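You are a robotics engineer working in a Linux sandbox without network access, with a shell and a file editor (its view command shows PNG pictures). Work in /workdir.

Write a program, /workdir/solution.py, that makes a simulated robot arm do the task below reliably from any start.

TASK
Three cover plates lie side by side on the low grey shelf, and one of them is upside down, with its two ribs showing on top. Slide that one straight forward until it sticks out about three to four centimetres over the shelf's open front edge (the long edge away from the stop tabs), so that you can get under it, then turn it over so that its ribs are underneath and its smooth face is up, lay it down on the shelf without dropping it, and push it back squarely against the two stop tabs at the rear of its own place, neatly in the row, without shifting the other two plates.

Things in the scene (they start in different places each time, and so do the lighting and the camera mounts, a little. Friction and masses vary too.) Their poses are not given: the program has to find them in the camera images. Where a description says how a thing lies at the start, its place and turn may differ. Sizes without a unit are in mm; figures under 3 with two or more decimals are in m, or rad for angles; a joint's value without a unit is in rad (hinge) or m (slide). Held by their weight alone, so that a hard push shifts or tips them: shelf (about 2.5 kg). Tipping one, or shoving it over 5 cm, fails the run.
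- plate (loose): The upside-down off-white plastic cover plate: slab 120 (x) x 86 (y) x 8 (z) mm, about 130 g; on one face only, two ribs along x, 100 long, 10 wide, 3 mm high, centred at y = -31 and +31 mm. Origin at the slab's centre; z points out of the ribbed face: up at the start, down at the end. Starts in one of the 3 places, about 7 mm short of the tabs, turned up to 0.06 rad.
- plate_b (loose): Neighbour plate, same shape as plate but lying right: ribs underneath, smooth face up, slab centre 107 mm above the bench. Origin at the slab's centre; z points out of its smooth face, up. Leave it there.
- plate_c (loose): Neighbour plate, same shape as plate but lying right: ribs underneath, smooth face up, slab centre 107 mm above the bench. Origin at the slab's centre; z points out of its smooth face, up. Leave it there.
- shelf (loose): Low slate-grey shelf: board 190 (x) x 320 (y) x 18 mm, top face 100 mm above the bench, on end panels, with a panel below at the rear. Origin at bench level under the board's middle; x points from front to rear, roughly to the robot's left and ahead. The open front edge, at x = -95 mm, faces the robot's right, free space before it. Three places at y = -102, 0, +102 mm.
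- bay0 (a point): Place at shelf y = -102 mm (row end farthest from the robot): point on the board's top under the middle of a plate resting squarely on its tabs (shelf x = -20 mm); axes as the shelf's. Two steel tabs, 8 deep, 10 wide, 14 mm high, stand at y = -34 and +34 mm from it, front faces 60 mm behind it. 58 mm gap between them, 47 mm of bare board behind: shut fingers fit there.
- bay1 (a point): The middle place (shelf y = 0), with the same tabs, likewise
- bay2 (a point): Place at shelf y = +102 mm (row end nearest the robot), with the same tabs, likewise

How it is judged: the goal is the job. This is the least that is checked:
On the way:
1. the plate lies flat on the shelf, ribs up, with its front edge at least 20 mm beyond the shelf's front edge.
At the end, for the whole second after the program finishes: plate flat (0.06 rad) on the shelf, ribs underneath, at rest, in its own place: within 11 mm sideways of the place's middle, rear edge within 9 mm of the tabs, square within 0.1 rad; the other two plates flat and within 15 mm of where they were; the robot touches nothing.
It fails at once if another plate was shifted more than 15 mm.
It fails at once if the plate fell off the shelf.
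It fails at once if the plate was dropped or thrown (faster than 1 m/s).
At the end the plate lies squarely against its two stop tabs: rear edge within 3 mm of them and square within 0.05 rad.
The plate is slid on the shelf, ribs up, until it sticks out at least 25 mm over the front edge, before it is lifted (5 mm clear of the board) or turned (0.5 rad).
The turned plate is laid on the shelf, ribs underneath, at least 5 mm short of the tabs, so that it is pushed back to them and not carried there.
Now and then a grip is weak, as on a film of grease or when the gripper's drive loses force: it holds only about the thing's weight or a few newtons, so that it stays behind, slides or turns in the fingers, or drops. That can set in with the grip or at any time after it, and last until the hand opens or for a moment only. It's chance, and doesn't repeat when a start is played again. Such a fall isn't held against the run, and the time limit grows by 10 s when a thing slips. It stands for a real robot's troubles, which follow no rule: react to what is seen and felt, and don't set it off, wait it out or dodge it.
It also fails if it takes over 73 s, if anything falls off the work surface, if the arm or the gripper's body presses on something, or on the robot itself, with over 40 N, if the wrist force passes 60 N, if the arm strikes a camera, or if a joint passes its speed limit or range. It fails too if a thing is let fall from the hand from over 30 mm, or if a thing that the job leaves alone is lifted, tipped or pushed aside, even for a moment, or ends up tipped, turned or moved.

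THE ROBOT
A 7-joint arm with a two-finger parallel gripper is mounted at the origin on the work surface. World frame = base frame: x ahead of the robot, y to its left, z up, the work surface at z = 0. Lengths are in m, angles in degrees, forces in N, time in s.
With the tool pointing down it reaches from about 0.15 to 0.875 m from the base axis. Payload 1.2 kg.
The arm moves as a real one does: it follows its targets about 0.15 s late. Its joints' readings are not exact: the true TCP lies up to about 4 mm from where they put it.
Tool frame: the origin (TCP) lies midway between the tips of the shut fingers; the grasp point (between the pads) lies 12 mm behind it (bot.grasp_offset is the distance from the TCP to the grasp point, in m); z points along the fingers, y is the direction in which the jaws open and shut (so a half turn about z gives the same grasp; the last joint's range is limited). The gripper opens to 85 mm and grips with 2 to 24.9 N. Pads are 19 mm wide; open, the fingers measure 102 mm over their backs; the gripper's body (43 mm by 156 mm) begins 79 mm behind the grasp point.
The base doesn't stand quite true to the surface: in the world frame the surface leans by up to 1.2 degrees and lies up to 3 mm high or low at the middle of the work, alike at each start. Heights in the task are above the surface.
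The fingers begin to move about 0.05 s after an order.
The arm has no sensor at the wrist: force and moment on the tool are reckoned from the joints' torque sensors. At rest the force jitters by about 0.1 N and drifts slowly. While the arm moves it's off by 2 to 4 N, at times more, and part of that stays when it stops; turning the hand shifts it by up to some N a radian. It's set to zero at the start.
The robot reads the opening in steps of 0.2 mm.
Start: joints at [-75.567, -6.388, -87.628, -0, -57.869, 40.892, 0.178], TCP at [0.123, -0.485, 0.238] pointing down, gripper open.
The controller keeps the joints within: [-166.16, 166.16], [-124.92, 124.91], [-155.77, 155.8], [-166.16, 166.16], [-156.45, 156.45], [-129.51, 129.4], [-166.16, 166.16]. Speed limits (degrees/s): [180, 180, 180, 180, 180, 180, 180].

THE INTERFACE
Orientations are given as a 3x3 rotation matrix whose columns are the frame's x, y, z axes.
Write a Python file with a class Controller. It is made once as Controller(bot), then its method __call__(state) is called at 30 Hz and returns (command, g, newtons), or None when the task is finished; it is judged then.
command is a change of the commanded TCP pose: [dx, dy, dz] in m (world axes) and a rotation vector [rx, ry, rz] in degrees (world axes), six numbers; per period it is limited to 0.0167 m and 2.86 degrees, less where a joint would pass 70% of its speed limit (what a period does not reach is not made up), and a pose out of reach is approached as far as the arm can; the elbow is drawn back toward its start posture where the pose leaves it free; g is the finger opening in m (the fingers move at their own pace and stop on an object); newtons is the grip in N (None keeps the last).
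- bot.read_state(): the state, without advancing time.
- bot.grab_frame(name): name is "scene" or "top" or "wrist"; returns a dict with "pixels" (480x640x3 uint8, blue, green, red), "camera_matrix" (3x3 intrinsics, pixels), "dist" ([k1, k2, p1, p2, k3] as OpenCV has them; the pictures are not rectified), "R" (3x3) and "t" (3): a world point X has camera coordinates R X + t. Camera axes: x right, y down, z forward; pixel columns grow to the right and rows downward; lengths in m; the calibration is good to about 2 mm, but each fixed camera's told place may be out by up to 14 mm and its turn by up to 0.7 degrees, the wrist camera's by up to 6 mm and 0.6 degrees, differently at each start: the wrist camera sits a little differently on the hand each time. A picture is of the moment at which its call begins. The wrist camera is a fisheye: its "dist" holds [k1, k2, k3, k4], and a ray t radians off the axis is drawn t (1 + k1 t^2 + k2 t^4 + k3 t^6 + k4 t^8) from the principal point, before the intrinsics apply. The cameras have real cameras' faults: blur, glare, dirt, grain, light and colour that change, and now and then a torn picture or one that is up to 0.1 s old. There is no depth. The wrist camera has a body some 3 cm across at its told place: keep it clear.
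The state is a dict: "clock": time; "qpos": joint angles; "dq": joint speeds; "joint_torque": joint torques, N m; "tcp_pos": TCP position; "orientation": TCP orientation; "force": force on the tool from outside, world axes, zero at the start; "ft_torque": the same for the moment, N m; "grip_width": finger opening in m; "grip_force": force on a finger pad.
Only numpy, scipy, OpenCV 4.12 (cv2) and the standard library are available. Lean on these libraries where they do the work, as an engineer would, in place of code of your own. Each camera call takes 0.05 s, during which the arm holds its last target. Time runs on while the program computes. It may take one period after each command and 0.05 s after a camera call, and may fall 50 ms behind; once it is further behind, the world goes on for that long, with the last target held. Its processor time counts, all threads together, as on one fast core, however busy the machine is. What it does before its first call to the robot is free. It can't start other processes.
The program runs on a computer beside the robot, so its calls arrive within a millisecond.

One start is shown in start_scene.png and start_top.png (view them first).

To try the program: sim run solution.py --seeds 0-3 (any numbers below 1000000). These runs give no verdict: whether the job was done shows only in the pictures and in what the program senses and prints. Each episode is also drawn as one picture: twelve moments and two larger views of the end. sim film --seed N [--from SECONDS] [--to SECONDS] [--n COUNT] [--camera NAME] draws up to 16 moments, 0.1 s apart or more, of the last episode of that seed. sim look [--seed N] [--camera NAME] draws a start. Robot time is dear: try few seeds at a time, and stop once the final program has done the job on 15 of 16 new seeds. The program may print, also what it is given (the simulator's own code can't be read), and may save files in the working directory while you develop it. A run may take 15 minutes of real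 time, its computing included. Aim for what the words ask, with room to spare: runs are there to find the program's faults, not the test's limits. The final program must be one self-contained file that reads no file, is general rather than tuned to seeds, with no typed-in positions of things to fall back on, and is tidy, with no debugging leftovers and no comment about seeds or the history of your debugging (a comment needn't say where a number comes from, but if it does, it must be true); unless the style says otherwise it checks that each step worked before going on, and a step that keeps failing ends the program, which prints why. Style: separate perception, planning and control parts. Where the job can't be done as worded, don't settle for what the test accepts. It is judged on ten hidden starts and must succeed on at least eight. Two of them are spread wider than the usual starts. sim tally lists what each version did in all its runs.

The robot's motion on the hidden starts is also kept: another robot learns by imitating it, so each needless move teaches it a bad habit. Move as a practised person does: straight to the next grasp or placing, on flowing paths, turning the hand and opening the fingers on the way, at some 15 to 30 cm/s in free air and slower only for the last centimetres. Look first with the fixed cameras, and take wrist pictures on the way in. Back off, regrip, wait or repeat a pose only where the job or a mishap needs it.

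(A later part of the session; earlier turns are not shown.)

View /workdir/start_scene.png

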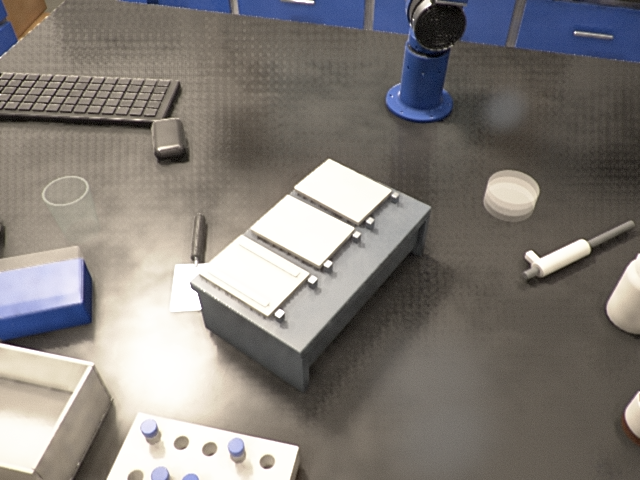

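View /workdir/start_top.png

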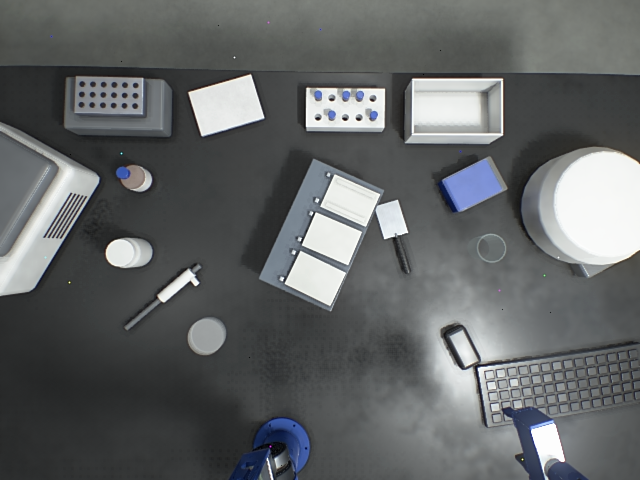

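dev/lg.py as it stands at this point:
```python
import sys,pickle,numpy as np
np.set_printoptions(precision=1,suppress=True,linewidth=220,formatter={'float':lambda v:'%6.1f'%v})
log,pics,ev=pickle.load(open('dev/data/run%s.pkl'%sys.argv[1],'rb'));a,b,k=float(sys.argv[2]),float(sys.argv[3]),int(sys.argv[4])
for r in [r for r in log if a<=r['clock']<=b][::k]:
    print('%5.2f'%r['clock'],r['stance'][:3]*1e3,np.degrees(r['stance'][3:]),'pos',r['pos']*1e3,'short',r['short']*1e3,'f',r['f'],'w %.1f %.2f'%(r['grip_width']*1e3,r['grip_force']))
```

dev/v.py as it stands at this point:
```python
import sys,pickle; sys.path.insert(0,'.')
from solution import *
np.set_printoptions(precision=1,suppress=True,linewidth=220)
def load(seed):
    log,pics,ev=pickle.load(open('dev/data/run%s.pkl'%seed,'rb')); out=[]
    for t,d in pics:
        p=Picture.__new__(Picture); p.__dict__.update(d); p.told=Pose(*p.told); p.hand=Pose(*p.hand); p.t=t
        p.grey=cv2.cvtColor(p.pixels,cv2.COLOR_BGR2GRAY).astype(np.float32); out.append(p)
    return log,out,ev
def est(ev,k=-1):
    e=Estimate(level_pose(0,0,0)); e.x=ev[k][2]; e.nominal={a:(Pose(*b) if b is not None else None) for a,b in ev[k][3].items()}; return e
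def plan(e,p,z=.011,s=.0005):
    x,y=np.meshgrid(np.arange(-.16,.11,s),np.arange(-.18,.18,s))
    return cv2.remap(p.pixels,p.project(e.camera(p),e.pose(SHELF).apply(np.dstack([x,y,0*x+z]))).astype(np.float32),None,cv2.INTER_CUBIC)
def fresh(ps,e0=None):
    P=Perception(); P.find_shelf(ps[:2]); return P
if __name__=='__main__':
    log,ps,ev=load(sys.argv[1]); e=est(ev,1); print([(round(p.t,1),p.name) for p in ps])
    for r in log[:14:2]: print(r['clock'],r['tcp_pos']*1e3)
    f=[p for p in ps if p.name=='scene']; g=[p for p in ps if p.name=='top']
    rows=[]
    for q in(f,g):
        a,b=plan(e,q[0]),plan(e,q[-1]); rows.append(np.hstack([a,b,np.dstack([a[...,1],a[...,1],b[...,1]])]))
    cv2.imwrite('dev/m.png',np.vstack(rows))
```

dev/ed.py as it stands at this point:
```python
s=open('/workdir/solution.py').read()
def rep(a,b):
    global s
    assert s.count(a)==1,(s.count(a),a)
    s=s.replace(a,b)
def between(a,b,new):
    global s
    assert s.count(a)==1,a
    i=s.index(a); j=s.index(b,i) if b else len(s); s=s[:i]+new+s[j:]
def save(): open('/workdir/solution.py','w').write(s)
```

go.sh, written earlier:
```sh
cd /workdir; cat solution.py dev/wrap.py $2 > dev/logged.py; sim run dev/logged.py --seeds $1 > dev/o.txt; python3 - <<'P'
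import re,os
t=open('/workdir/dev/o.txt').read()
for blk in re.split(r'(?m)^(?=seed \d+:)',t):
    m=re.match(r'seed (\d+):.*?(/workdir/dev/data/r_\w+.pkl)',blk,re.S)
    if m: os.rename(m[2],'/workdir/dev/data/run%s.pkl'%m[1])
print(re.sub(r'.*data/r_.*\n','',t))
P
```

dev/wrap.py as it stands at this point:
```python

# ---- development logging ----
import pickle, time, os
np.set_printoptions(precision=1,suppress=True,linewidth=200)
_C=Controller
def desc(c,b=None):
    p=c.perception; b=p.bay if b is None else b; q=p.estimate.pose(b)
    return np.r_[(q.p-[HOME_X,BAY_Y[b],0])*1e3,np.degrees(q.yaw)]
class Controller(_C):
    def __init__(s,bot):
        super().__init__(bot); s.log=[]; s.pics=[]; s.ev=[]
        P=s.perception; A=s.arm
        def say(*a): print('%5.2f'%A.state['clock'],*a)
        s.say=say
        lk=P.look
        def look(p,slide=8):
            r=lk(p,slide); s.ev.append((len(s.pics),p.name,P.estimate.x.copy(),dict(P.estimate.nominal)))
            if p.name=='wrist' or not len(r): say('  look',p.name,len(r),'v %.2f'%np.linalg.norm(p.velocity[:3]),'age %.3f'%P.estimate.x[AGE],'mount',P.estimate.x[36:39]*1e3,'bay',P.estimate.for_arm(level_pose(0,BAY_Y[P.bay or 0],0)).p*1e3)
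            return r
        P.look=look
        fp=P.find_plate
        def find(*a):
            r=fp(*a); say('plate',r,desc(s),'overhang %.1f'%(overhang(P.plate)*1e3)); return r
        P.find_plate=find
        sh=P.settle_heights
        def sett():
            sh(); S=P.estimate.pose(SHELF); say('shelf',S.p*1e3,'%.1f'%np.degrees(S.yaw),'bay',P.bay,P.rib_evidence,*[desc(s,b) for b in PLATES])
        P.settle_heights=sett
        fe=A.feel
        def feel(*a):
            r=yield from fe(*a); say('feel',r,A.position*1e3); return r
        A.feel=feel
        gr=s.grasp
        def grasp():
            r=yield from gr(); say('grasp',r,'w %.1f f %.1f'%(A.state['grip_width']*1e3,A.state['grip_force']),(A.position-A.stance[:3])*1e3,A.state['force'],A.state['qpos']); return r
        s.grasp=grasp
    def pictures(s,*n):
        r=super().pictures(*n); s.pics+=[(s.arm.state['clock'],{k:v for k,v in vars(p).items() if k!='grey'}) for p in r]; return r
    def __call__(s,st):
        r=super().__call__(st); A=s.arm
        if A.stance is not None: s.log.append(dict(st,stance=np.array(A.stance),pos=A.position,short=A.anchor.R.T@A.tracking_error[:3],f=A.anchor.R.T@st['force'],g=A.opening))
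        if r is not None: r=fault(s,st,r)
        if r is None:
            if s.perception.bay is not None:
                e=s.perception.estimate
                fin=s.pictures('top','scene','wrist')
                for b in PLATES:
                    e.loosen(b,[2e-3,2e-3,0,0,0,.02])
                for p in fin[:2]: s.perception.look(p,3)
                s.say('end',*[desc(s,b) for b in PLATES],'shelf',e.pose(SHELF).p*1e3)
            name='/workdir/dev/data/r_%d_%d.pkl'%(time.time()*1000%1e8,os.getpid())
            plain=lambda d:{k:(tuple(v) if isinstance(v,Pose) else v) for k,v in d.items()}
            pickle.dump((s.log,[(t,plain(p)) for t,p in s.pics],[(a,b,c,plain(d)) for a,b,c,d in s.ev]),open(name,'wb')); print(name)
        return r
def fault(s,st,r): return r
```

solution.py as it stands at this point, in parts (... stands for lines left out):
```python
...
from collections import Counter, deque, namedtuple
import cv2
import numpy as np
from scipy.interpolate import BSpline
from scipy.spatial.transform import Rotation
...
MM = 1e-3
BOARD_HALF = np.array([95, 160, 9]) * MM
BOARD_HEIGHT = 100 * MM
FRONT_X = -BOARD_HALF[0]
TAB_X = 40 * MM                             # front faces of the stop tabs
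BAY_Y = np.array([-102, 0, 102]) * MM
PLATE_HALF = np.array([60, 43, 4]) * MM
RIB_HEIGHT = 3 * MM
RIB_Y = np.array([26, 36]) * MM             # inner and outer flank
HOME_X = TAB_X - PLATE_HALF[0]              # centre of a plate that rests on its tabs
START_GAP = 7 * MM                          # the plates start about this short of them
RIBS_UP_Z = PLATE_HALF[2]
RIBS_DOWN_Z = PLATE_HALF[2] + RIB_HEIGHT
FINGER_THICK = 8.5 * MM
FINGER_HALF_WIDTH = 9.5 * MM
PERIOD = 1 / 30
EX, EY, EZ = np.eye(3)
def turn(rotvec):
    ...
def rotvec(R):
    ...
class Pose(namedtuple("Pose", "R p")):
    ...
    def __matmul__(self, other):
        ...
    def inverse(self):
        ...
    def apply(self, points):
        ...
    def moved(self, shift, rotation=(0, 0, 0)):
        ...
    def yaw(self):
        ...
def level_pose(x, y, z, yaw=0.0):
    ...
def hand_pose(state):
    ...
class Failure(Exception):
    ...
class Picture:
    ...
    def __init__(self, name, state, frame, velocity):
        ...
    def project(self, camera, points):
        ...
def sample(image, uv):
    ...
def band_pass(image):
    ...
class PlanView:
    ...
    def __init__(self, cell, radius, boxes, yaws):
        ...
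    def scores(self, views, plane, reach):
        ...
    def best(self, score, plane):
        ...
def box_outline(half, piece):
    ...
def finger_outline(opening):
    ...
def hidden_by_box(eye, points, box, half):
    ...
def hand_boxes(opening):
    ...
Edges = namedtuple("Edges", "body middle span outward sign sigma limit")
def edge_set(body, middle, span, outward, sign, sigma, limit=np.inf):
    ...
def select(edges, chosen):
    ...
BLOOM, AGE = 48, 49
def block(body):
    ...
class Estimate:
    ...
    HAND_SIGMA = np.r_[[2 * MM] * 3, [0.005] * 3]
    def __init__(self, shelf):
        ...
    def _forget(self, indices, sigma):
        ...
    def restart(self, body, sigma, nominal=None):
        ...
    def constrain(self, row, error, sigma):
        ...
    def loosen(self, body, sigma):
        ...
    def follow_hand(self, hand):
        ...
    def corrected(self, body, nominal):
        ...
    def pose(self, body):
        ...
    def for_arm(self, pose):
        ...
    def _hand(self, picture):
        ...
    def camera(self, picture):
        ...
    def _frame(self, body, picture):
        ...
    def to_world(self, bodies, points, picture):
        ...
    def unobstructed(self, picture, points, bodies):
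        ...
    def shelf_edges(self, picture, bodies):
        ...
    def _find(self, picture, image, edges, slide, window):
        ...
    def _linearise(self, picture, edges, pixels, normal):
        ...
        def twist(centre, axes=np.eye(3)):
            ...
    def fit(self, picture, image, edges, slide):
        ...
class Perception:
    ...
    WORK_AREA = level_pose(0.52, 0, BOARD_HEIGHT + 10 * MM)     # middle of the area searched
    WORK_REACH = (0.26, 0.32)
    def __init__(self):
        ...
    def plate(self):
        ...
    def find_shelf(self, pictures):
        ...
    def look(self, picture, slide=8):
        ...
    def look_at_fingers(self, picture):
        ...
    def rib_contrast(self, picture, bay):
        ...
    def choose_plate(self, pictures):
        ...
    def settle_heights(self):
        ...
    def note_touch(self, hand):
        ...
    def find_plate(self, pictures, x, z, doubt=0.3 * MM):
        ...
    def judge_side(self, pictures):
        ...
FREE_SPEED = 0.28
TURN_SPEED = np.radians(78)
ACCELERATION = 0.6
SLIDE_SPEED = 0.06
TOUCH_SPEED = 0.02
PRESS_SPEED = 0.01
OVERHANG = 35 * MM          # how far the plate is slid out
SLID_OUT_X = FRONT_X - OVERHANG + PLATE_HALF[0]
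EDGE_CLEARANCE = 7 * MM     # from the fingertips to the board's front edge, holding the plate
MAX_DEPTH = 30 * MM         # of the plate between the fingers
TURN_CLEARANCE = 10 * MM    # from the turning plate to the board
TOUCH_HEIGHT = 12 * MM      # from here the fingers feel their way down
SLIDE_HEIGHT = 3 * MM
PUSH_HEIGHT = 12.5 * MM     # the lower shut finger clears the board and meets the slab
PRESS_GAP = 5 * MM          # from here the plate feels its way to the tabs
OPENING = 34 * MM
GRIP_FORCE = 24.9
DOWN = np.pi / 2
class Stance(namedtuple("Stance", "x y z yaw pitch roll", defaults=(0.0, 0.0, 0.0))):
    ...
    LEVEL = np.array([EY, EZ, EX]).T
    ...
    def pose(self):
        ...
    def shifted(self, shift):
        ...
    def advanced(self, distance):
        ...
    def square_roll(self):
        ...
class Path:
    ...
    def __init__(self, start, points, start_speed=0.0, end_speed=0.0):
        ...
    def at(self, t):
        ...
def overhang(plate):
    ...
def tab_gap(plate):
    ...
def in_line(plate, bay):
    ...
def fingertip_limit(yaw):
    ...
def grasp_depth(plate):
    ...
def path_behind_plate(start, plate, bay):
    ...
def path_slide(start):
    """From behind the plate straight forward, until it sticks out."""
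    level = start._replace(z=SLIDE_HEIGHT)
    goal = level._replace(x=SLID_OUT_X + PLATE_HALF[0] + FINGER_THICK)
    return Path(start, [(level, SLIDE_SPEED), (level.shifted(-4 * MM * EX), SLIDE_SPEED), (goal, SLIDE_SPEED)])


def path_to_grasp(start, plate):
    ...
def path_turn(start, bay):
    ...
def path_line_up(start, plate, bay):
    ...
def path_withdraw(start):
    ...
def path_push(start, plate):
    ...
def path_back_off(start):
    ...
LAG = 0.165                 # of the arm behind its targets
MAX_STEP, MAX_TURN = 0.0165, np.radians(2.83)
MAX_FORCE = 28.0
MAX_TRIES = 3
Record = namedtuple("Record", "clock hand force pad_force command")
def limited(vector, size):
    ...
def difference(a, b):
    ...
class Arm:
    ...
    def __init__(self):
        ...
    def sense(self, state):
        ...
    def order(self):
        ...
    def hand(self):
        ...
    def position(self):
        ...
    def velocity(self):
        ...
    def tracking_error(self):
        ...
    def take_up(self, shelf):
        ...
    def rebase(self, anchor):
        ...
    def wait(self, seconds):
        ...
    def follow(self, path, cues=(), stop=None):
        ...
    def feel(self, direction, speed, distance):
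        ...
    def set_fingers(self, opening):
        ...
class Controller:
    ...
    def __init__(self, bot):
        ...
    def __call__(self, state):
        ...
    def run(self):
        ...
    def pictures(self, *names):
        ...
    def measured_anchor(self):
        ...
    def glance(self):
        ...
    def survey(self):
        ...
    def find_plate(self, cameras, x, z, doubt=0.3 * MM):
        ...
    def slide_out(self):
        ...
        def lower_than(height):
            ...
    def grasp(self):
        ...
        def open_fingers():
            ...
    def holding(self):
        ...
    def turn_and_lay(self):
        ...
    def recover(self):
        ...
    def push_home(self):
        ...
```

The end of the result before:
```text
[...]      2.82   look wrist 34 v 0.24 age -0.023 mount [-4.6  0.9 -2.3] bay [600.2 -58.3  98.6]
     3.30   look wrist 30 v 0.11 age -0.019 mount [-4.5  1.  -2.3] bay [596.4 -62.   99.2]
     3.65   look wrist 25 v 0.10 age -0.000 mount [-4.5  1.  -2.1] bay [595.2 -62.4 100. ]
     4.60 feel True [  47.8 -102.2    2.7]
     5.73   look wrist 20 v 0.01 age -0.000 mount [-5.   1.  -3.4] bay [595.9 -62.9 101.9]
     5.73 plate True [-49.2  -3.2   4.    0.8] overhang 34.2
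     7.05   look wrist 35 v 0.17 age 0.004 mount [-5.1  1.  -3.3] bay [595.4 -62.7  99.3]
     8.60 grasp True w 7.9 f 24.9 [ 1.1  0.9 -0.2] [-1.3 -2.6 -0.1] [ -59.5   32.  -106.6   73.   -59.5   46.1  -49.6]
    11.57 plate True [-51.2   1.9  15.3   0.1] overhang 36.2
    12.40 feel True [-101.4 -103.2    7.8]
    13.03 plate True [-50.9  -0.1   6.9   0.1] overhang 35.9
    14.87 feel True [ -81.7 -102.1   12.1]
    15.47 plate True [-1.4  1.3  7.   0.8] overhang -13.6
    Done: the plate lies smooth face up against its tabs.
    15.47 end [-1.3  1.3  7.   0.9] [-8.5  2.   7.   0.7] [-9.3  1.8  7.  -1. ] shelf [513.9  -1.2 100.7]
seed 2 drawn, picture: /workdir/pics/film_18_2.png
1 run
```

```bash
cd /workdir; wc -l solution.py; grep -n "^class\|^def\|^# [A-Z][a-z]*$" solution.py | head -70; python3 dev/lg.py 2 3.6 5.8 2; python3 dev/lg.py 2 7 8.8 3;  python3 dev/lg.py 2 11.5 15.5 2; python3 dev/v.py 2 >/dev/null
```

View /workdir/dev/m.png

```text
1064 solution.py
21:# Sizes
43:def turn(rotvec):
47:def rotvec(R):
51:class Pose(namedtuple("Pose", "R p")):
72:def level_pose(x, y, z, yaw=0.0):
76:def hand_pose(state):
80:class Failure(Exception):
85:# Perception
88:class Picture:
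116:def sample(image, uv):
122:def band_pass(image):
126:class PlanView:
161:def box_outline(half, piece):
177:def finger_outline(opening):
193:def hidden_by_box(eye, points, box, half):
203:def hand_boxes(opening):
217:def edge_set(body, middle, span, outward, sign, sigma, limit=np.inf):
222:def select(edges, chosen):
230:def block(body):
234:class Estimate:
448:class Perception:
554:# Planning
578:class Stance(namedtuple("Stance", "x y z yaw pitch roll", defaults=(0.0, 0.0, 0.0))):
604:class Path:
631:def overhang(plate):
635:def tab_gap(plate):
639:def in_line(plate, bay):
644:def fingertip_limit(yaw):
649:def grasp_depth(plate):
654:def path_behind_plate(start, plate, bay):
671:def path_slide(start):
678:def path_to_grasp(start, plate):
692:def path_turn(start, bay):
707:def path_line_up(start, plate, bay):
715:def path_withdraw(start):
721:def path_push(start, plate):
731:def path_back_off(start):
736:# Control
747:def limited(vector, size):
751:def difference(a, b):
755:class Arm:
884:class Controller:
 3.62 [  48.2 -101.9   20.9] [   0.0   90.0    0.0] pos [  50.8 -105.0   33.0] short [  -0.8    1.6   -0.9] f [  -0.3   -1.6    0.6] w 0.4 0.00
 3.73 [  48.2 -101.9   17.7] [   0.0   90.0    0.0] pos [  49.2 -104.2   23.4] short [   0.0    1.2   -0.0] f [  -0.3    0.2   -0.4] w 0.4 0.00
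 3.80 [  48.2 -101.9   15.1] [   0.0   90.0    0.0] pos [  48.9 -104.1   20.2] short [   0.2    1.1   -0.1] f [   0.3    0.2    2.1] w 0.4 0.00
 3.87 [  48.2 -101.9   12.8] [   0.0   90.0    0.0] pos [  48.6 -104.0   17.7] short [   0.2    0.9    0.9] f [   0.4   -0.1    1.2] w 0.4 0.00
 3.93 [  48.2 -101.9   11.3] [   0.0   90.0    0.0] pos [  48.2 -103.5   15.2] short [   0.2    0.8    0.5] f [   0.4   -0.2    1.3] w 0.4 0.00
 4.00 [  48.2 -101.9   10.0] [   0.0   90.0    0.0] pos [  47.9 -103.1   13.0] short [   0.3    0.6    0.4] f [   0.7   -1.1    0.4] w 0.4 0.00
 4.07 [  48.2 -101.9    8.7] [   0.0   90.0    0.0] pos [  47.7 -102.8   11.3] short [   0.4    0.5    0.4] f [   0.8   -2.0    0.7] w 0.4 0.00
 4.13 [  48.2 -101.9    7.3] [   0.0   90.0    0.0] pos [  47.6 -102.7    9.9] short [   0.4    0.5    0.4] f [  -0.1   -1.4    1.4] w 0.4 0.00
 4.20 [  48.2 -101.9    6.0] [   0.0   90.0    0.0] pos [  47.5 -102.6    8.6] short [   0.4    0.4    0.4] f [  -0.4    0.4    1.9] w 0.4 0.00
 4.27 [  48.2 -101.9    4.7] [   0.0   90.0    0.0] pos [  47.5 -102.6    7.3] short [   0.5    0.4    0.4] f [   0.5   -1.2    1.0] w 0.4 0.00
 4.33 [  48.2 -101.9    3.3] [   0.0   90.0    0.0] pos [  47.4 -102.5    6.1] short [   0.5    0.4    0.3] f [   1.4   -2.3    0.8] w 0.4 0.00
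 4.40 [  48.2 -101.9    2.0] [   0.0   90.0    0.0] pos [  47.4 -102.4    4.8] short [   0.5    0.3    0.3] f [   2.6   -2.6    1.8] w 0.4 0.00
 4.47 [  48.2 -101.9    0.7] [   0.0   90.0    0.0] pos [  47.6 -102.3    3.6] short [   0.3    0.2    0.2] f [   2.3   -1.2    1.4] w 0.4 0.00
 4.53 [  48.2 -101.9   -0.7] [   0.0   90.0    0.0] pos [  47.7 -102.2    2.8] short [   0.3    0.2   -0.2] f [   1.2   -0.1    3.3] w 0.4 0.12
 4.60 [  48.2 -101.2    0.3] [   0.0   90.0    0.0] pos [  47.7 -101.5    0.0] short [   0.3    0.2   -1.3] f [   1.1   -0.6    6.1] w 0.4 1.79
 4.67 [  46.2 -101.2    1.9] [   0.0   90.0    0.0] pos [  47.7 -101.5   -0.0] short [   0.4    0.3   -2.5] f [   0.6    0.0    8.9] w 0.4 3.43
 4.73 [  42.3 -101.2    2.5] [   0.0   90.0    0.0] pos [  47.7 -101.5   -0.0] short [   0.5    0.4   -3.8] f [   1.1   -0.4    8.0] w 0.4 2.88
 4.80 [  38.3 -101.2    2.7] [   0.0   90.0    0.0] pos [  47.7 -101.5    0.0] short [  -0.0    0.3    1.2] f [   1.7   -1.2    4.9] w 0.4 1.65
 4.87 [  34.3 -101.2    2.8] [   0.0   90.0    0.0] pos [  47.1 -101.6    0.0] short [  -3.0    0.4    2.3] f [   3.5   -1.5    2.9] w 0.4 0.87
 4.93 [  30.3 -101.2    2.9] [   0.0   90.0    0.0] pos [  43.1 -100.7   -0.0] short [  -2.9   -0.5    2.7] f [   1.1    0.1    1.3] w 0.4 0.65
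 5.00 [  26.3 -101.2    2.9] [   0.0   90.0    0.0] pos [  38.5  -99.9   -0.0] short [  -2.4   -1.3    2.8] f [   2.4    0.2   -1.6] w 0.4 0.42
 5.07 [  22.3 -101.2    3.0] [   0.0   90.0    0.0] pos [  33.6  -99.3   -0.0] short [  -1.4   -1.9    2.9] f [   0.5   -0.3   -0.4] w 0.4 0.21
 5.13 [  18.3 -101.2    3.0] [   0.0   90.0    0.0] pos [  28.9  -99.3    0.1] short [  -0.7   -1.9    2.8] f [  -0.1   -0.3   -0.2] w 0.4 0.12
 5.20 [  14.3 -101.2    3.0] [   0.0   90.0    0.0] pos [  24.8  -99.7    0.7] short [  -0.6   -1.4    2.3] f [   0.1    0.3   -0.0] w 0.4 0.14
 5.27 [  10.3 -101.2    3.0] [   0.0   90.0    0.0] pos [  20.7 -100.1    1.2] short [  -0.5   -1.1    1.8] f [   0.3   -0.5   -0.7] w 0.4 0.14
 5.33 [   6.3 -101.2    3.0] [   0.0   90.0    0.0] pos [  16.7 -100.3    1.7] short [  -0.5   -0.9    1.3] f [   0.4    0.1   -0.3] w 0.4 0.14
 5.40 [   2.3 -101.2    3.0] [   0.0   90.0    0.0] pos [  12.7 -100.5    2.1] short [  -0.5   -0.7    0.9] f [   0.8    0.4    0.7] w 0.4 0.14
 5.47 [  -0.8 -101.2    3.0] [   0.0   90.0    0.0] pos [   8.7 -100.6    2.3] short [  -0.5   -0.6    0.7] f [  -0.3   -0.5   -0.7] w 0.4 0.14
 5.53 [  -1.5 -101.2    3.0] [   0.0   90.0    0.0] pos [   4.8 -100.7    2.5] short [  -0.6   -0.5    0.5] f [   0.5    0.6   -0.8] w 0.4 0.13
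 5.60 [  -1.5 -101.2    3.0] [   0.0   90.0    0.0] pos [   1.5 -100.8    2.6] short [  -1.2   -0.4    0.4] f [   0.6   -0.2   -0.7] w 0.4 0.11
 5.67 [  -1.5 -101.2    3.0] [   0.0   90.0    0.0] pos [  -0.1 -100.9    2.6] short [  -1.2   -0.3    0.4] f [   0.7   -0.5   -0.1] w 0.4 0.12
 5.73 [  -1.5 -101.2    3.8] [   0.0   90.0    0.0] pos [  -0.7 -100.9    2.6] short [  -0.8   -0.3    0.4] f [   0.3   -1.0    0.5] w 0.4 0.14
 7.02 [-149.7 -106.4   44.8] [   0.8   16.1    0.0] pos [-128.3 -108.4   51.6] short [   3.3    2.2    3.3] f [  -1.0   -0.3    0.4] w 34.0 0.00
 7.17 [-159.4 -106.4   34.7] [   0.8    9.3    0.0] pos [-150.9 -109.3   44.0] short [   3.6    3.5    4.7] f [  -2.1   -0.3    0.3] w 34.0 0.00
 7.27 [-160.9 -106.3   22.4] [   0.8    4.3    0.0] pos [-157.5 -108.0   38.1] short [   3.9    2.1    5.9] f [  -1.1    0.2    1.4] w 34.0 0.00
 7.37 [-153.1 -106.3   11.4] [   0.8    1.4    0.0] pos [-163.8 -107.8   25.3] short [   2.9    1.6    6.0] f [  -0.7    0.6    0.3] w 34.0 0.00
 7.47 [-141.3 -106.1    6.8] [   0.8    0.4    0.0] pos [-161.6 -107.6   12.8] short [   2.5    1.3    5.6] f [  -1.2    0.7   -0.7] w 34.0 0.00
 7.57 [-131.4 -106.0    5.6] [   0.8    0.1    0.0] pos [-154.4 -108.9    4.9] short [   5.6    2.7    4.2] f [  -2.1    1.7   -0.1] w 34.0 0.00
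 7.67 [-123.1 -105.9    5.2] [   0.8    0.0    0.0] pos [-143.3 -108.3    4.7] short [   5.7    2.2    1.5] f [  -0.9   -0.6   -1.1] w 34.0 0.00
 7.77 [-116.0 -105.8    5.0] [   0.8    0.0    0.0] pos [-130.7 -107.2    4.4] short [   2.4    1.2    0.9] f [  -1.9    1.4    0.1] w 34.0 0.00
 7.87 [-109.7 -105.7    5.0] [   0.8    0.0    0.0] pos [-119.8 -105.4    4.8] short [  -0.7   -0.5    0.3] f [  -1.9   -0.6    0.4] w 34.0 0.00
 7.97 [-104.3 -105.6    5.0] [   0.8    0.0    0.0] pos [-112.6 -105.2    4.2] short [  -1.0   -0.5    0.8] f [  -1.6   -1.2    0.7] w 34.0 0.00
 8.07 [-102.1 -105.6    5.0] [   0.8    0.0    0.0] pos [-106.7 -105.0    3.5] short [  -1.0   -0.7    1.4] f [   0.1    0.9    1.5] w 34.0 0.00
 8.17 [-102.1 -105.6    5.0] [   0.8    0.0    0.0] pos [-102.8 -104.7    3.3] short [  -0.4   -1.0    1.7] f [  -1.9   -0.4    0.0] w 34.0 0.00
 8.27 [-102.1 -105.6    5.0] [   0.8    0.0    0.0] pos [-101.6 -104.8    3.4] short [  -0.5   -0.8    1.6] f [  -2.2    0.7   -0.3] w 33.6 0.00
 8.37 [-102.1 -105.6    5.0] [   0.8    0.0    0.0] pos [-101.5 -104.9    3.5] short [  -0.7   -0.7    1.4] f [  -1.8    0.4   -0.2] w 23.9 0.00
 8.47 [-102.1 -105.6    5.0] [   0.8    0.0    0.0] pos [-101.3 -104.8    3.7] short [  -0.8   -0.8    1.3] f [  -1.3   -0.8   -0.4] w 11.4 0.00
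 8.57 [-102.1 -105.6    5.0] [   0.8    0.0    0.0] pos [-101.1 -104.7    4.8] short [  -1.1   -0.9    0.2] f [  -2.9   -0.4   -0.1] w 7.9 24.88
 8.67 [-102.1 -105.6    7.5] [   0.8    0.0    0.4] pos [-101.0 -104.7    4.8] short [  -1.1   -0.9    0.2] f [  -2.9   -0.6    0.2] w 7.9 24.88
 8.77 [-102.1 -105.4   11.9] [   0.7    0.0    2.6] pos [-101.0 -104.8    5.1] short [  -1.2   -0.8    0.5] f [  -2.6   -0.3   -1.9] w 7.9 24.88
11.50 [-102.0 -102.0   17.0] [   0.0    0.0  180.0] pos [-101.8 -101.2   16.5] short [  -0.2   -0.8    0.7] f [  -2.3    0.1   -2.7] w 7.9 24.88
11.57 [-102.0 -102.3   17.0] [  -0.0    0.0  180.0] pos [-101.8 -101.1   16.5] short [  -0.2   -0.9    0.5] f [  -1.9    1.2   -3.4] w 7.9 24.88
11.73 [-102.0 -103.8   15.8] [  -0.1    0.0  180.0] pos [-101.6 -101.3   16.4] short [  -0.4   -0.8    0.6] f [  -1.4    0.5   -3.2] w 7.9 24.88
11.80 [-102.0 -103.8   14.8] [  -0.1    0.0  180.0] pos [-101.6 -101.5   16.1] short [  -0.4   -0.7    0.9] f [  -0.7    0.4   -1.9] w 7.9 24.88
11.87 [-102.0 -103.8   13.5] [  -0.1    0.0  180.0] pos [-101.5 -102.4   15.3] short [  -0.5   -0.9    1.4] f [  -0.8    0.7   -2.5] w 7.9 24.88
11.93 [-102.0 -103.8   12.2] [  -0.1    0.0  180.0] pos [-101.5 -102.8   14.4] short [  -0.5   -1.0    1.0] f [  -1.2    0.9   -1.9] w 7.9 24.88
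12.00 [-102.0 -103.8   10.8] [  -0.1    0.0  180.0] pos [-101.4 -103.0   13.3] short [  -0.6   -0.8    0.8] f [  -0.9   -0.2   -1.8] w 7.9 24.88
12.07 [-102.0 -103.8    9.5] [  -0.1    0.0  180.0] pos [-101.4 -103.2   12.1] short [  -0.6   -0.7    0.7] f [  -0.8   -0.6   -2.9] w 7.9 24.88
12.13 [-102.0 -103.8    8.2] [  -0.1    0.0  180.0] pos [-101.4 -103.3   10.9] short [  -0.6   -0.6    0.6] f [  -0.7    0.9   -3.8] w 7.9 24.88
12.20 [-102.0 -103.8    6.8] [  -0.1    0.0  180.0] pos [-101.4 -103.4    9.7] short [  -0.6   -0.4    0.5] f [  -1.0    0.5   -3.2] w 7.9 24.88
12.27 [-102.0 -103.8    5.5] [  -0.1    0.0  180.0] pos [-101.4 -103.5    8.4] short [  -0.6   -0.3    0.4] f [  -1.2    0.4   -3.3] w 7.9 24.88
12.33 [-102.0 -103.8    4.2] [  -0.1    0.0  180.0] pos [-101.4 -103.4    7.8] short [  -0.6   -0.4   -0.4] f [  -0.8   -0.4   -2.0] w 7.9 24.88
12.40 [-102.0 -103.8    7.0] [  -0.1    0.0  180.0] pos [-101.4 -103.2    7.0] short [  -0.7   -0.6   -1.7] f [  -0.9   -0.5    0.2] w 7.9 24.88
12.47 [-102.4 -103.8    7.0] [  -0.1    0.0  180.0] pos [-101.4 -103.2    6.8] short [  -0.6   -0.6   -2.8] f [  -0.2   -0.7    0.3] w 8.3 0.93
12.53 [-105.0 -103.8    7.0] [  -0.1    0.0  180.0] pos [-101.6 -103.6    5.3] short [  -0.4   -0.2   -2.4] f [  -1.3    0.2   -1.8] w 14.1 0.00
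12.60 [-110.4 -103.8    7.0] [  -0.1    0.0  180.0] pos [-101.6 -103.3    5.5] short [  -0.5   -0.5    1.5] f [  -1.6    0.6   -1.9] w 18.7 0.00
12.67 [-118.4 -103.8    7.0] [  -0.1    0.0  180.0] pos [-103.0 -102.6    5.2] short [  -0.4   -1.2    1.8] f [  -1.7    0.4   -0.7] w 20.1 0.00
12.73 [-127.8 -103.8    7.0] [  -0.1    0.0  180.0] pos [-107.0 -102.4    5.5] short [  -0.5   -1.4    1.5] f [   0.5   -0.0   -1.6] w 20.3 0.00
12.80 [-134.9 -103.7    7.0] [  -0.1    0.0  180.0] pos [-113.8 -102.8    6.4] short [  -0.4   -1.0    0.6] f [  -1.5    1.3   -2.0] w 20.5 0.00
12.87 [-139.3 -103.7    7.0] [  -0.1    0.0  180.0] pos [-122.1 -103.5    7.0] short [  -1.4   -0.3   -0.0] f [  -0.9    0.9   -1.3] w 20.5 0.00
12.93 [-141.0 -103.7    7.0] [  -0.1    0.0  180.0] pos [-129.9 -103.9    7.2] short [  -2.0    0.1   -0.2] f [  -1.6    0.1   -0.9] w 20.5 0.00
13.00 [-141.1 -103.7    7.0] [  -0.1    0.0  180.0] pos [-136.6 -104.3    7.2] short [  -1.0    0.5   -0.2] f [  -1.1    0.8   -1.8] w 20.5 0.00
13.17 [-140.6 -103.4    8.2] [  -0.1    0.0  180.0] pos [-142.2 -104.0    7.2] short [   1.1    0.3   -0.2] f [  -2.1    1.2    0.0] w 10.4 0.00
13.23 [-138.1 -102.5   11.2] [  -0.0    0.0  180.0] pos [-141.0 -103.6    6.8] short [   0.0   -0.1    0.3] f [  -2.3    1.8   -1.4] w 3.1 0.00
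13.30 [-133.4 -102.2   12.3] [  -0.0    0.0  180.0] pos [-139.1 -102.7    7.1] short [  -1.8   -0.9    0.2] f [  -0.9    1.1   -1.0] w 0.8 0.00
13.37 [-128.9 -102.1   12.5] [  -0.0    0.0  180.0] pos [-137.7 -102.4    8.6] short [  -1.9   -0.6    1.0] f [  -1.9    0.7   -1.2] w 0.4 0.00
13.43 [-124.5 -102.1   12.5] [   0.0    0.0  180.0] pos [-135.7 -102.8   10.2] short [  -0.0    0.5    1.8] f [  -3.7    0.8   -1.7] w 0.4 0.00
13.50 [-120.2 -102.1   12.5] [   0.0    0.0  180.0] pos [-132.5 -102.8   11.2] short [   1.5    0.6    1.2] f [  -1.8    1.7   -0.7] w 0.4 0.00
13.57 [-116.0 -102.1   12.5] [   0.0    0.0  180.0] pos [-128.7 -102.7   11.6] short [   2.1    0.5    0.9] f [  -2.0    1.4   -2.6] w 0.4 0.21
13.63 [-111.9 -102.1   12.5] [   0.0    0.0  180.0] pos [-123.8 -102.4   11.7] short [   1.6    0.3    0.8] f [   0.0   -0.0   -1.5] w 0.4 0.14
13.70 [-107.9 -102.1   12.5] [   0.0    0.0  180.0] pos [-118.5 -101.9   11.8] short [   0.5   -0.2    0.7] f [  -2.5    0.1   -2.3] w 0.4 0.14
13.77 [-104.1 -102.1   12.5] [   0.0    0.0  180.0] pos [-112.8 -101.3   11.8] short [  -1.0   -0.8    0.7] f [  -1.1   -0.5   -2.9] w 0.4 0.14
13.83 [-100.3 -102.1   12.5] [   0.0    0.0  180.0] pos [-106.9 -100.5   12.0] short [  -2.9   -1.6    0.5] f [  -0.9   -0.4   -2.6] w 0.4 0.06
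13.90 [ -96.8 -102.1   12.5] [   0.0    0.0  180.0] pos [-103.4 -100.5   12.4] short [  -2.5   -1.6    0.1] f [  -1.2    0.5   -0.9] w 0.4 0.19
13.97 [ -93.6 -102.1   12.5] [   0.0    0.0  180.0] pos [-100.0 -100.8   12.4] short [  -2.1   -1.3    0.1] f [  -1.1    1.9   -2.3] w 0.4 0.18
14.03 [ -90.6 -102.1   12.5] [   0.0    0.0  180.0] pos [ -96.8 -100.9   12.4] short [  -1.7   -1.2    0.1] f [  -2.0    1.4   -1.8] w 0.4 0.20
14.10 [ -88.1 -102.1   12.5] [   0.0    0.0  180.0] pos [ -93.9 -101.1   12.5] short [  -1.2   -1.0    0.0] f [  -1.4    0.7   -1.0] w 0.4 0.20
14.17 [ -86.0 -102.1   12.5] [   0.0    0.0  180.0] pos [ -91.2 -101.3   12.5] short [  -0.8   -0.9    0.0] f [  -0.7   -1.2   -0.5] w 0.4 0.21
14.23 [ -85.0 -102.1   12.5] [   0.0    0.0  180.0] pos [ -88.7 -101.5   12.3] short [  -0.5   -0.7    0.2] f [  -0.7    0.7   -1.9] w 0.4 0.20
14.30 [ -84.3 -102.1   12.5] [   0.0    0.0  180.0] pos [ -86.7 -101.5   12.2] short [  -0.3   -0.7    0.3] f [  -0.7    1.9   -0.6] w 0.4 0.19
14.37 [ -83.7 -102.1   12.5] [   0.0    0.0  180.0] pos [ -85.3 -101.5   12.1] short [   0.1   -0.6    0.4] f [  -1.7    0.9   -1.0] w 0.4 0.20
14.43 [ -83.0 -102.1   12.5] [   0.0    0.0  180.0] pos [ -84.4 -101.6   12.1] short [  -0.2   -0.5    0.4] f [  -1.5    1.4   -1.0] w 0.4 0.20
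14.50 [ -82.3 -102.1   12.5] [   0.0    0.0  180.0] pos [ -83.7 -101.7   12.1] short [  -0.3   -0.5    0.4] f [  -1.8    0.6   -1.2] w 0.4 0.21
14.57 [ -81.7 -102.1   12.5] [   0.0    0.0  180.0] pos [ -83.0 -101.7   12.1] short [  -0.3   -0.4    0.4] f [  -1.1    1.3   -0.5] w 0.4 0.21
14.63 [ -81.0 -102.1   12.5] [   0.0    0.0  180.0] pos [ -82.3 -101.7   12.1] short [  -0.3   -0.4    0.4] f [  -0.5    0.7   -0.5] w 0.4 0.21
14.70 [ -80.3 -102.1   12.5] [   0.0    0.0  180.0] pos [ -81.7 -101.7   12.1] short [  -0.3   -0.4    0.4] f [  -2.3    0.1   -1.5] w 0.4 0.76
14.77 [ -79.7 -102.1   12.5] [   0.0    0.0  180.0] pos [ -81.6 -101.6   12.1] short [   0.2   -0.5    0.4] f [  -1.2    1.3   -2.0] w 0.4 0.35
14.83 [ -79.0 -102.1   12.5] [   0.0    0.0  180.0] pos [ -81.6 -101.9   12.1] short [   1.0   -0.3    0.4] f [  -2.6    1.7   -1.8] w 0.4 0.50
14.90 [ -83.0 -102.1   12.5] [   0.0    0.0  180.0] pos [ -81.7 -102.3   12.1] short [   1.7    0.2    0.4] f [  -1.9    1.4   -1.6] w 0.4 0.49
14.97 [ -87.0 -102.1   12.5] [   0.0    0.0  180.0] pos [ -81.7 -102.4   12.1] short [   2.4    0.3    0.4] f [  -1.6    1.5   -1.5] w 0.4 0.43
15.03 [ -93.7 -102.1   12.5] [   0.0    0.0  180.0] pos [ -81.7 -102.2   11.9] short [  -0.3    0.1    0.6] f [  -1.2    1.2   -1.3] w 0.4 0.09
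15.10 [-102.9 -102.1   12.5] [   0.0    0.0  180.0] pos [ -82.1  -99.9   11.6] short [  -2.7   -2.3    0.9] f [   0.4    2.6   -2.1] w 0.4 0.00
15.17 [-112.9 -102.1   12.5] [   0.0    0.0  180.0] pos [ -87.8  -99.9   11.9] short [  -2.4   -2.2    0.6] f [  -1.7    1.8   -1.8] w 0.4 0.00
15.23 [-121.1 -102.1   12.5] [   0.0    0.0  180.0] pos [ -96.0 -100.4   12.3] short [  -2.3   -1.7    0.2] f [   0.2   -1.4   -0.1] w 0.4 0.00
15.30 [-126.7 -102.1   12.5] [   0.0    0.0  180.0] pos [-105.4 -101.0   12.4] short [  -2.7   -1.1    0.1] f [   0.4    1.4   -1.4] w 0.4 0.00
15.37 [-129.5 -102.1   12.5] [   0.0    0.0  180.0] pos [-114.5 -101.6   12.4] short [  -3.0   -0.5    0.1] f [   0.2    0.4   -1.3] w 0.4 0.00
15.43 [-130.0 -102.1   12.5] [   0.0    0.0  180.0] pos [-122.6 -102.3   12.4] short [  -1.8    0.1    0.1] f [  -1.1    0.9   -1.1] w 0.4 0.00
```

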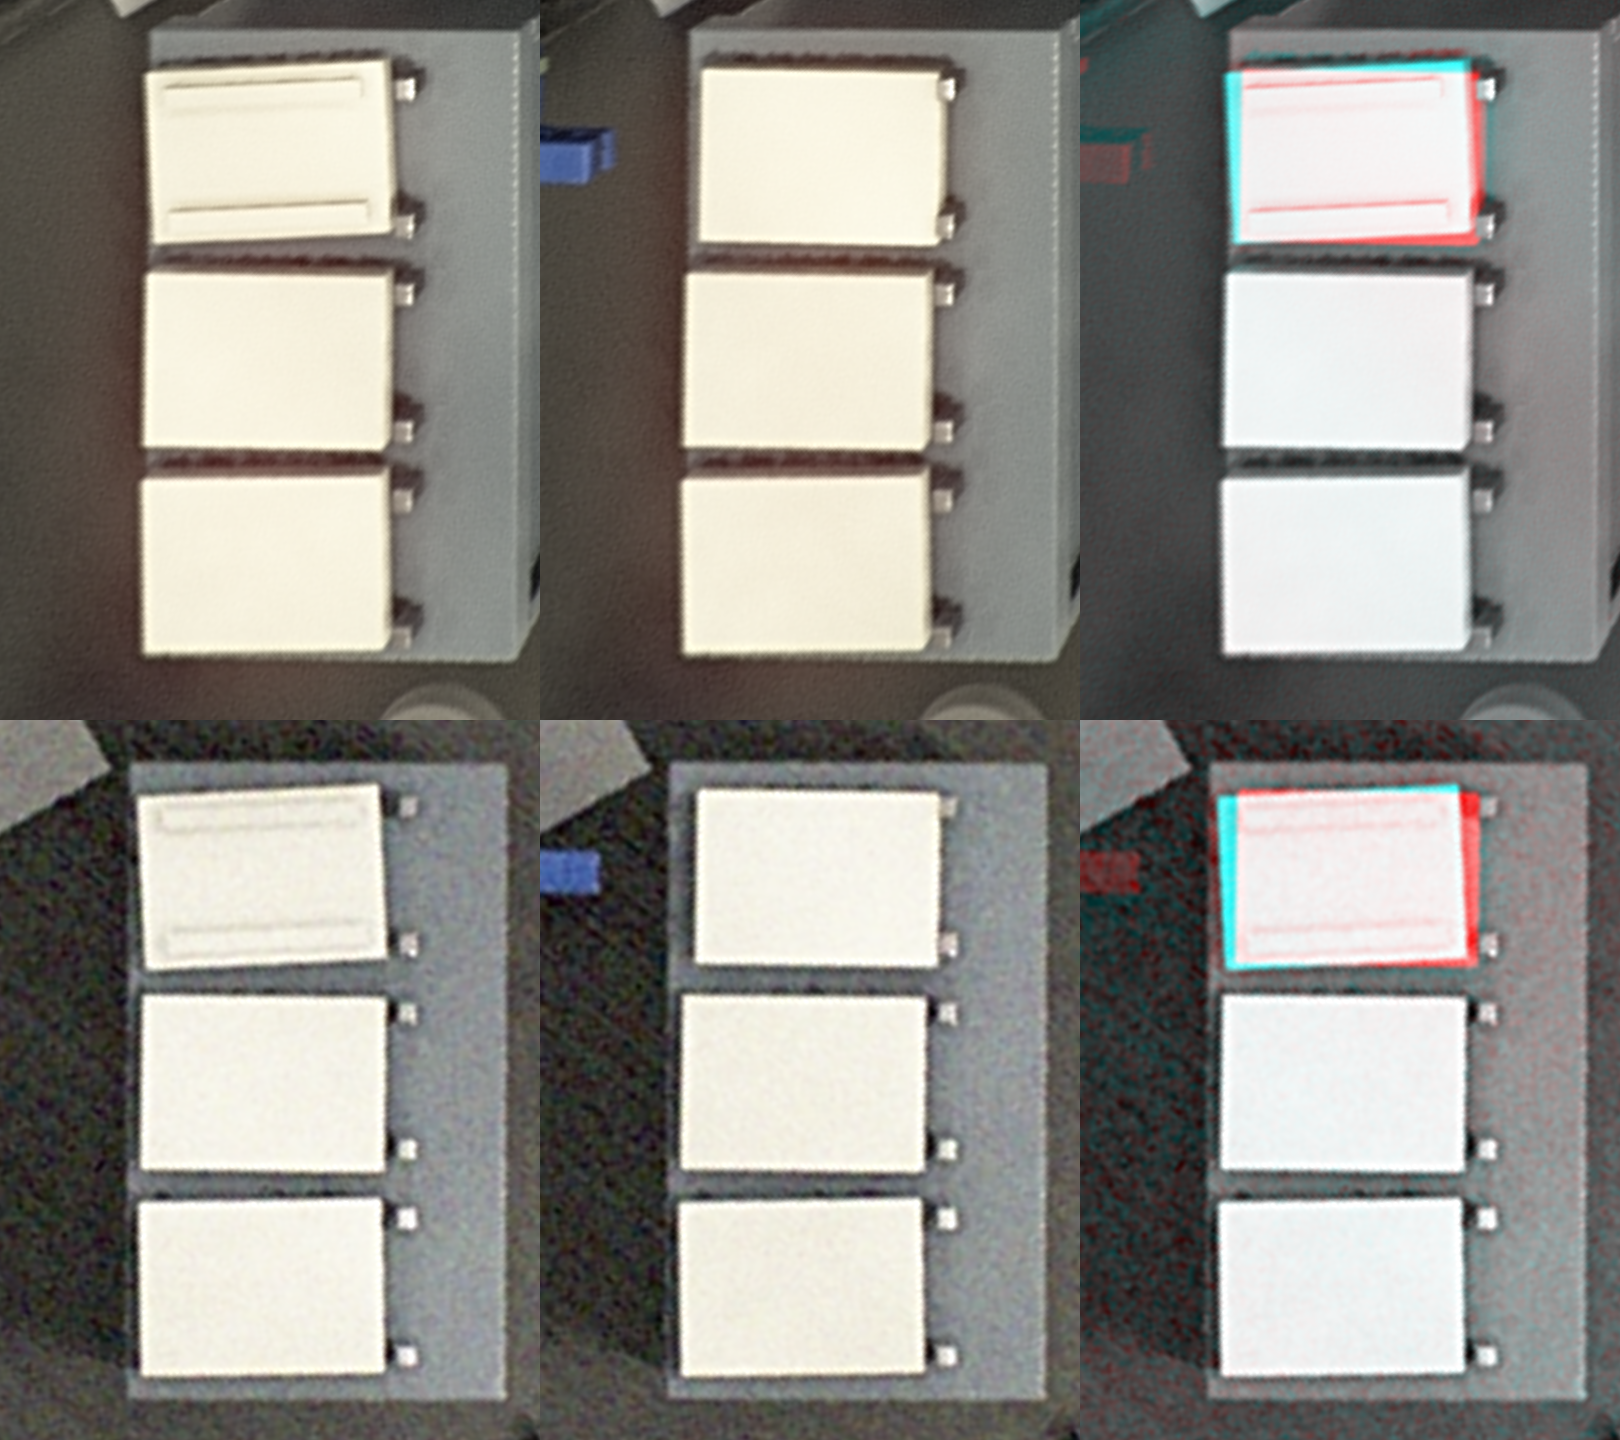

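```bash
cd /workdir/dev; python3 - <<'E'
from ed import *
rep('''    return Path(start, [(level, SLIDE_SPEED), (level.shifted(-4 * MM * EX), SLIDE_SPEED), (goal, SLIDE_SPEED)])''','''    points = [level.shifted(3 * MM * EZ), level.shifted(-4 * MM * EX), goal]
    return Path(start, [(point, SLIDE_SPEED) for point in points])''')
save()
E
cd ..; sed -i "s/if p.name=='wrist' or not len(r): say/if not len(r) or (p.name=='wrist' and VERB): say/; s/^_C=Controller/_C=Controller; VERB=False/" dev/wrap.py; bash dev/go.sh 4-7
```

```text
seed 4: ran (17.47 s, 0.05 s of it while the program computed)
  peaks (forces smoothed over 0.04 s; joint_speed as a share of its limit): {'wrist_N': 7.38, 'joint_speed': 0.54}
  printed:
     0.00 shelf [573.8 -20.9  99.2] 60.9 bay 2 [ 0.  -0.2  6.7] [-8.1 -0.6  6.9 -0.9] [-8.7  1.7  7.   0.8] [-6.5  2.2  4.1 -1.9]
     4.62 feel True [ 50.  103.9   2.6]
     5.82 plate True [-50.4  -0.6   4.    1.3] overhang 35.4
     8.72 grasp True w 7.9 f 24.9 [0.9 0.8 0. ] [ 3.9 -0.5 -2.6] [ -61.6   25.  -116.8   63.6  -63.    47.7  -55.4]
    11.68 plate True [-53.1   6.5  15.8   3.7] overhang 38.0
    12.68 feel True [-102.7   97.4    7.9]
    13.32 plate True [-53.4   0.1   7.   -0.2] overhang 38.4
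    15.32 feel True [-80.  102.4  12.1]
    15.92 plate True [-0.8  0.7  7.1  0.8] overhang -14.2
    Done: the plate lies smooth face up against its tabs.
    15.92 end [-7.9 -0.8  7.1 -1. ] [-8.7  1.5  7.2  0.7] [-0.8  0.8  7.2  0.8] shelf [582.2 -25.1 100.1]
seed 5: ran (17.36 s, 0.07 s of it while the program computed)
  peaks (forces smoothed over 0.04 s; joint_speed as a share of its limit): {'wrist_N': 5.79, 'joint_speed': 0.53}
  printed:
     0.00 shelf [550.8 -16.2  99.3] 52.4 bay 1 [ 0.2  4.6 -0.1] [-7.5 -0.7  7.  -0.9] [-9.5 -1.   4.  -2.1] [-7.6  0.9  7.  -0.1]
     4.67 feel True [47.1 -1.3  2.3]
     5.81 plate True [-49.6  -3.9   3.9   0.3] overhang 34.6
     8.68 grasp True w 7.9 f 24.9 [ 0.8  0.7 -0.3] [-0.6 -3.9 -2.8] [ -62.1   25.  -117.4   70.8  -60.7   44.3  -53.5]
    11.64 plate True [-52.5   0.1  15.4  -0.4] overhang 37.4
    12.51 feel True [-101.8    0.3    7.5]
    13.14 plate True [-52.5   0.3   7.    0.2] overhang 37.5
    15.21 feel True [-79.7   0.3  12.2]
    15.81 plate True [-1.1  1.4  7.   0.9] overhang -13.9
    Done: the plate lies smooth face up against its tabs.
    15.81 end [-7.3 -1.   7.2 -1.1] [-1.   1.4  7.   0.9] [-7.6  0.8  7.2 -0.2] shelf [550.1 -18.3 100.3]
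seed 6: ran (7.55 s, 0.05 s of it while the program computed)
  peaks (forces smoothed over 0.04 s; joint_speed as a share of its limit): {'wrist_N': 7.15, 'joint_speed': 0.21}
  printed:
     0.00 shelf [537.5 -80.5  99.1] 64.7 bay 1 [-0.2  5.8 -0.3] [-9.4  1.3  7.   1. ] [-8.9  1.2  4.   0.5] [-7.7  0.1  7.   1.5]
     4.45 feel True [47.3  0.8  1.9]
     5.58 plate False [-50.3   2.8   3.9   0.3] overhang 35.3
     5.70 plate False [-51.3   0.1   3.9  -0.1] overhang 36.3
     5.83 plate False [-51.2   0.2   4.   -0. ] overhang 36.2
     5.97 plate False [-51.1  -0.2   4.   -0.8] overhang 36.1
    Giving up: the plate is not to be seen lying flat near its place.
     6.10 end [-9.4  1.2  7.3  1. ] [-51.1   0.2   3.9  -0.4] [-8.1  1.6  7.   2.4] shelf [539.8 -80.  100. ]
seed 7: ran (17.73 s, 0.05 s of it while the program computed)
  peaks (forces smoothed over 0.04 s; joint_speed as a share of its limit): {'wrist_N': 7.14, 'joint_speed': 0.63}
  printed:
     0.00 shelf [598.2 111.5 100.4] 56.3 bay 2 [-0.   0.   6.1] [-8.4 -0.4  7.  -0.7] [-9.8  2.3  7.   0.3] [-9.6  0.   4.   2.2]
     5.12 feel True [ 47.3 101.9   2.8]
     6.25 plate True [-49.6   0.    3.9   0.8] overhang 34.6
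     9.12 grasp True w 7.9 f 24.8 [ 0.9  1.6 -2.1] [-2.7 -0.5 -1.8] [ -49.8   10.6 -137.5   76.5  -59.7   39.1  -57.7]
    12.08 plate True [-53.4  -0.5  18.3   0.7] overhang 38.4
    13.12 feel True [-102.   103.3    3.9]
    13.75 plate True [-52.6   1.    7.    0.1] overhang 37.6
    15.58 feel True [-80.7 103.5  11.7]
    16.18 plate True [-1.6  3.5  7.1  0.4] overhang -13.4
    Done: the plate lies smooth face up against its tabs.
    16.18 end [-7.9 -0.5  7.4 -0.8] [-9.6  2.5  7.   0.2] [-1.5  3.5  7.2  0.4] shelf [603.  106.3 103.7]
seed 4 drawn, picture: /workdir/pics/film_22_4.png
seed 5 drawn, picture: /workdir/pics/film_22_5.png
seed 6 drawn, picture: /workdir/pics/film_22_6.png
seed 7 drawn, picture: /workdir/pics/film_22_7.png
4 run
```

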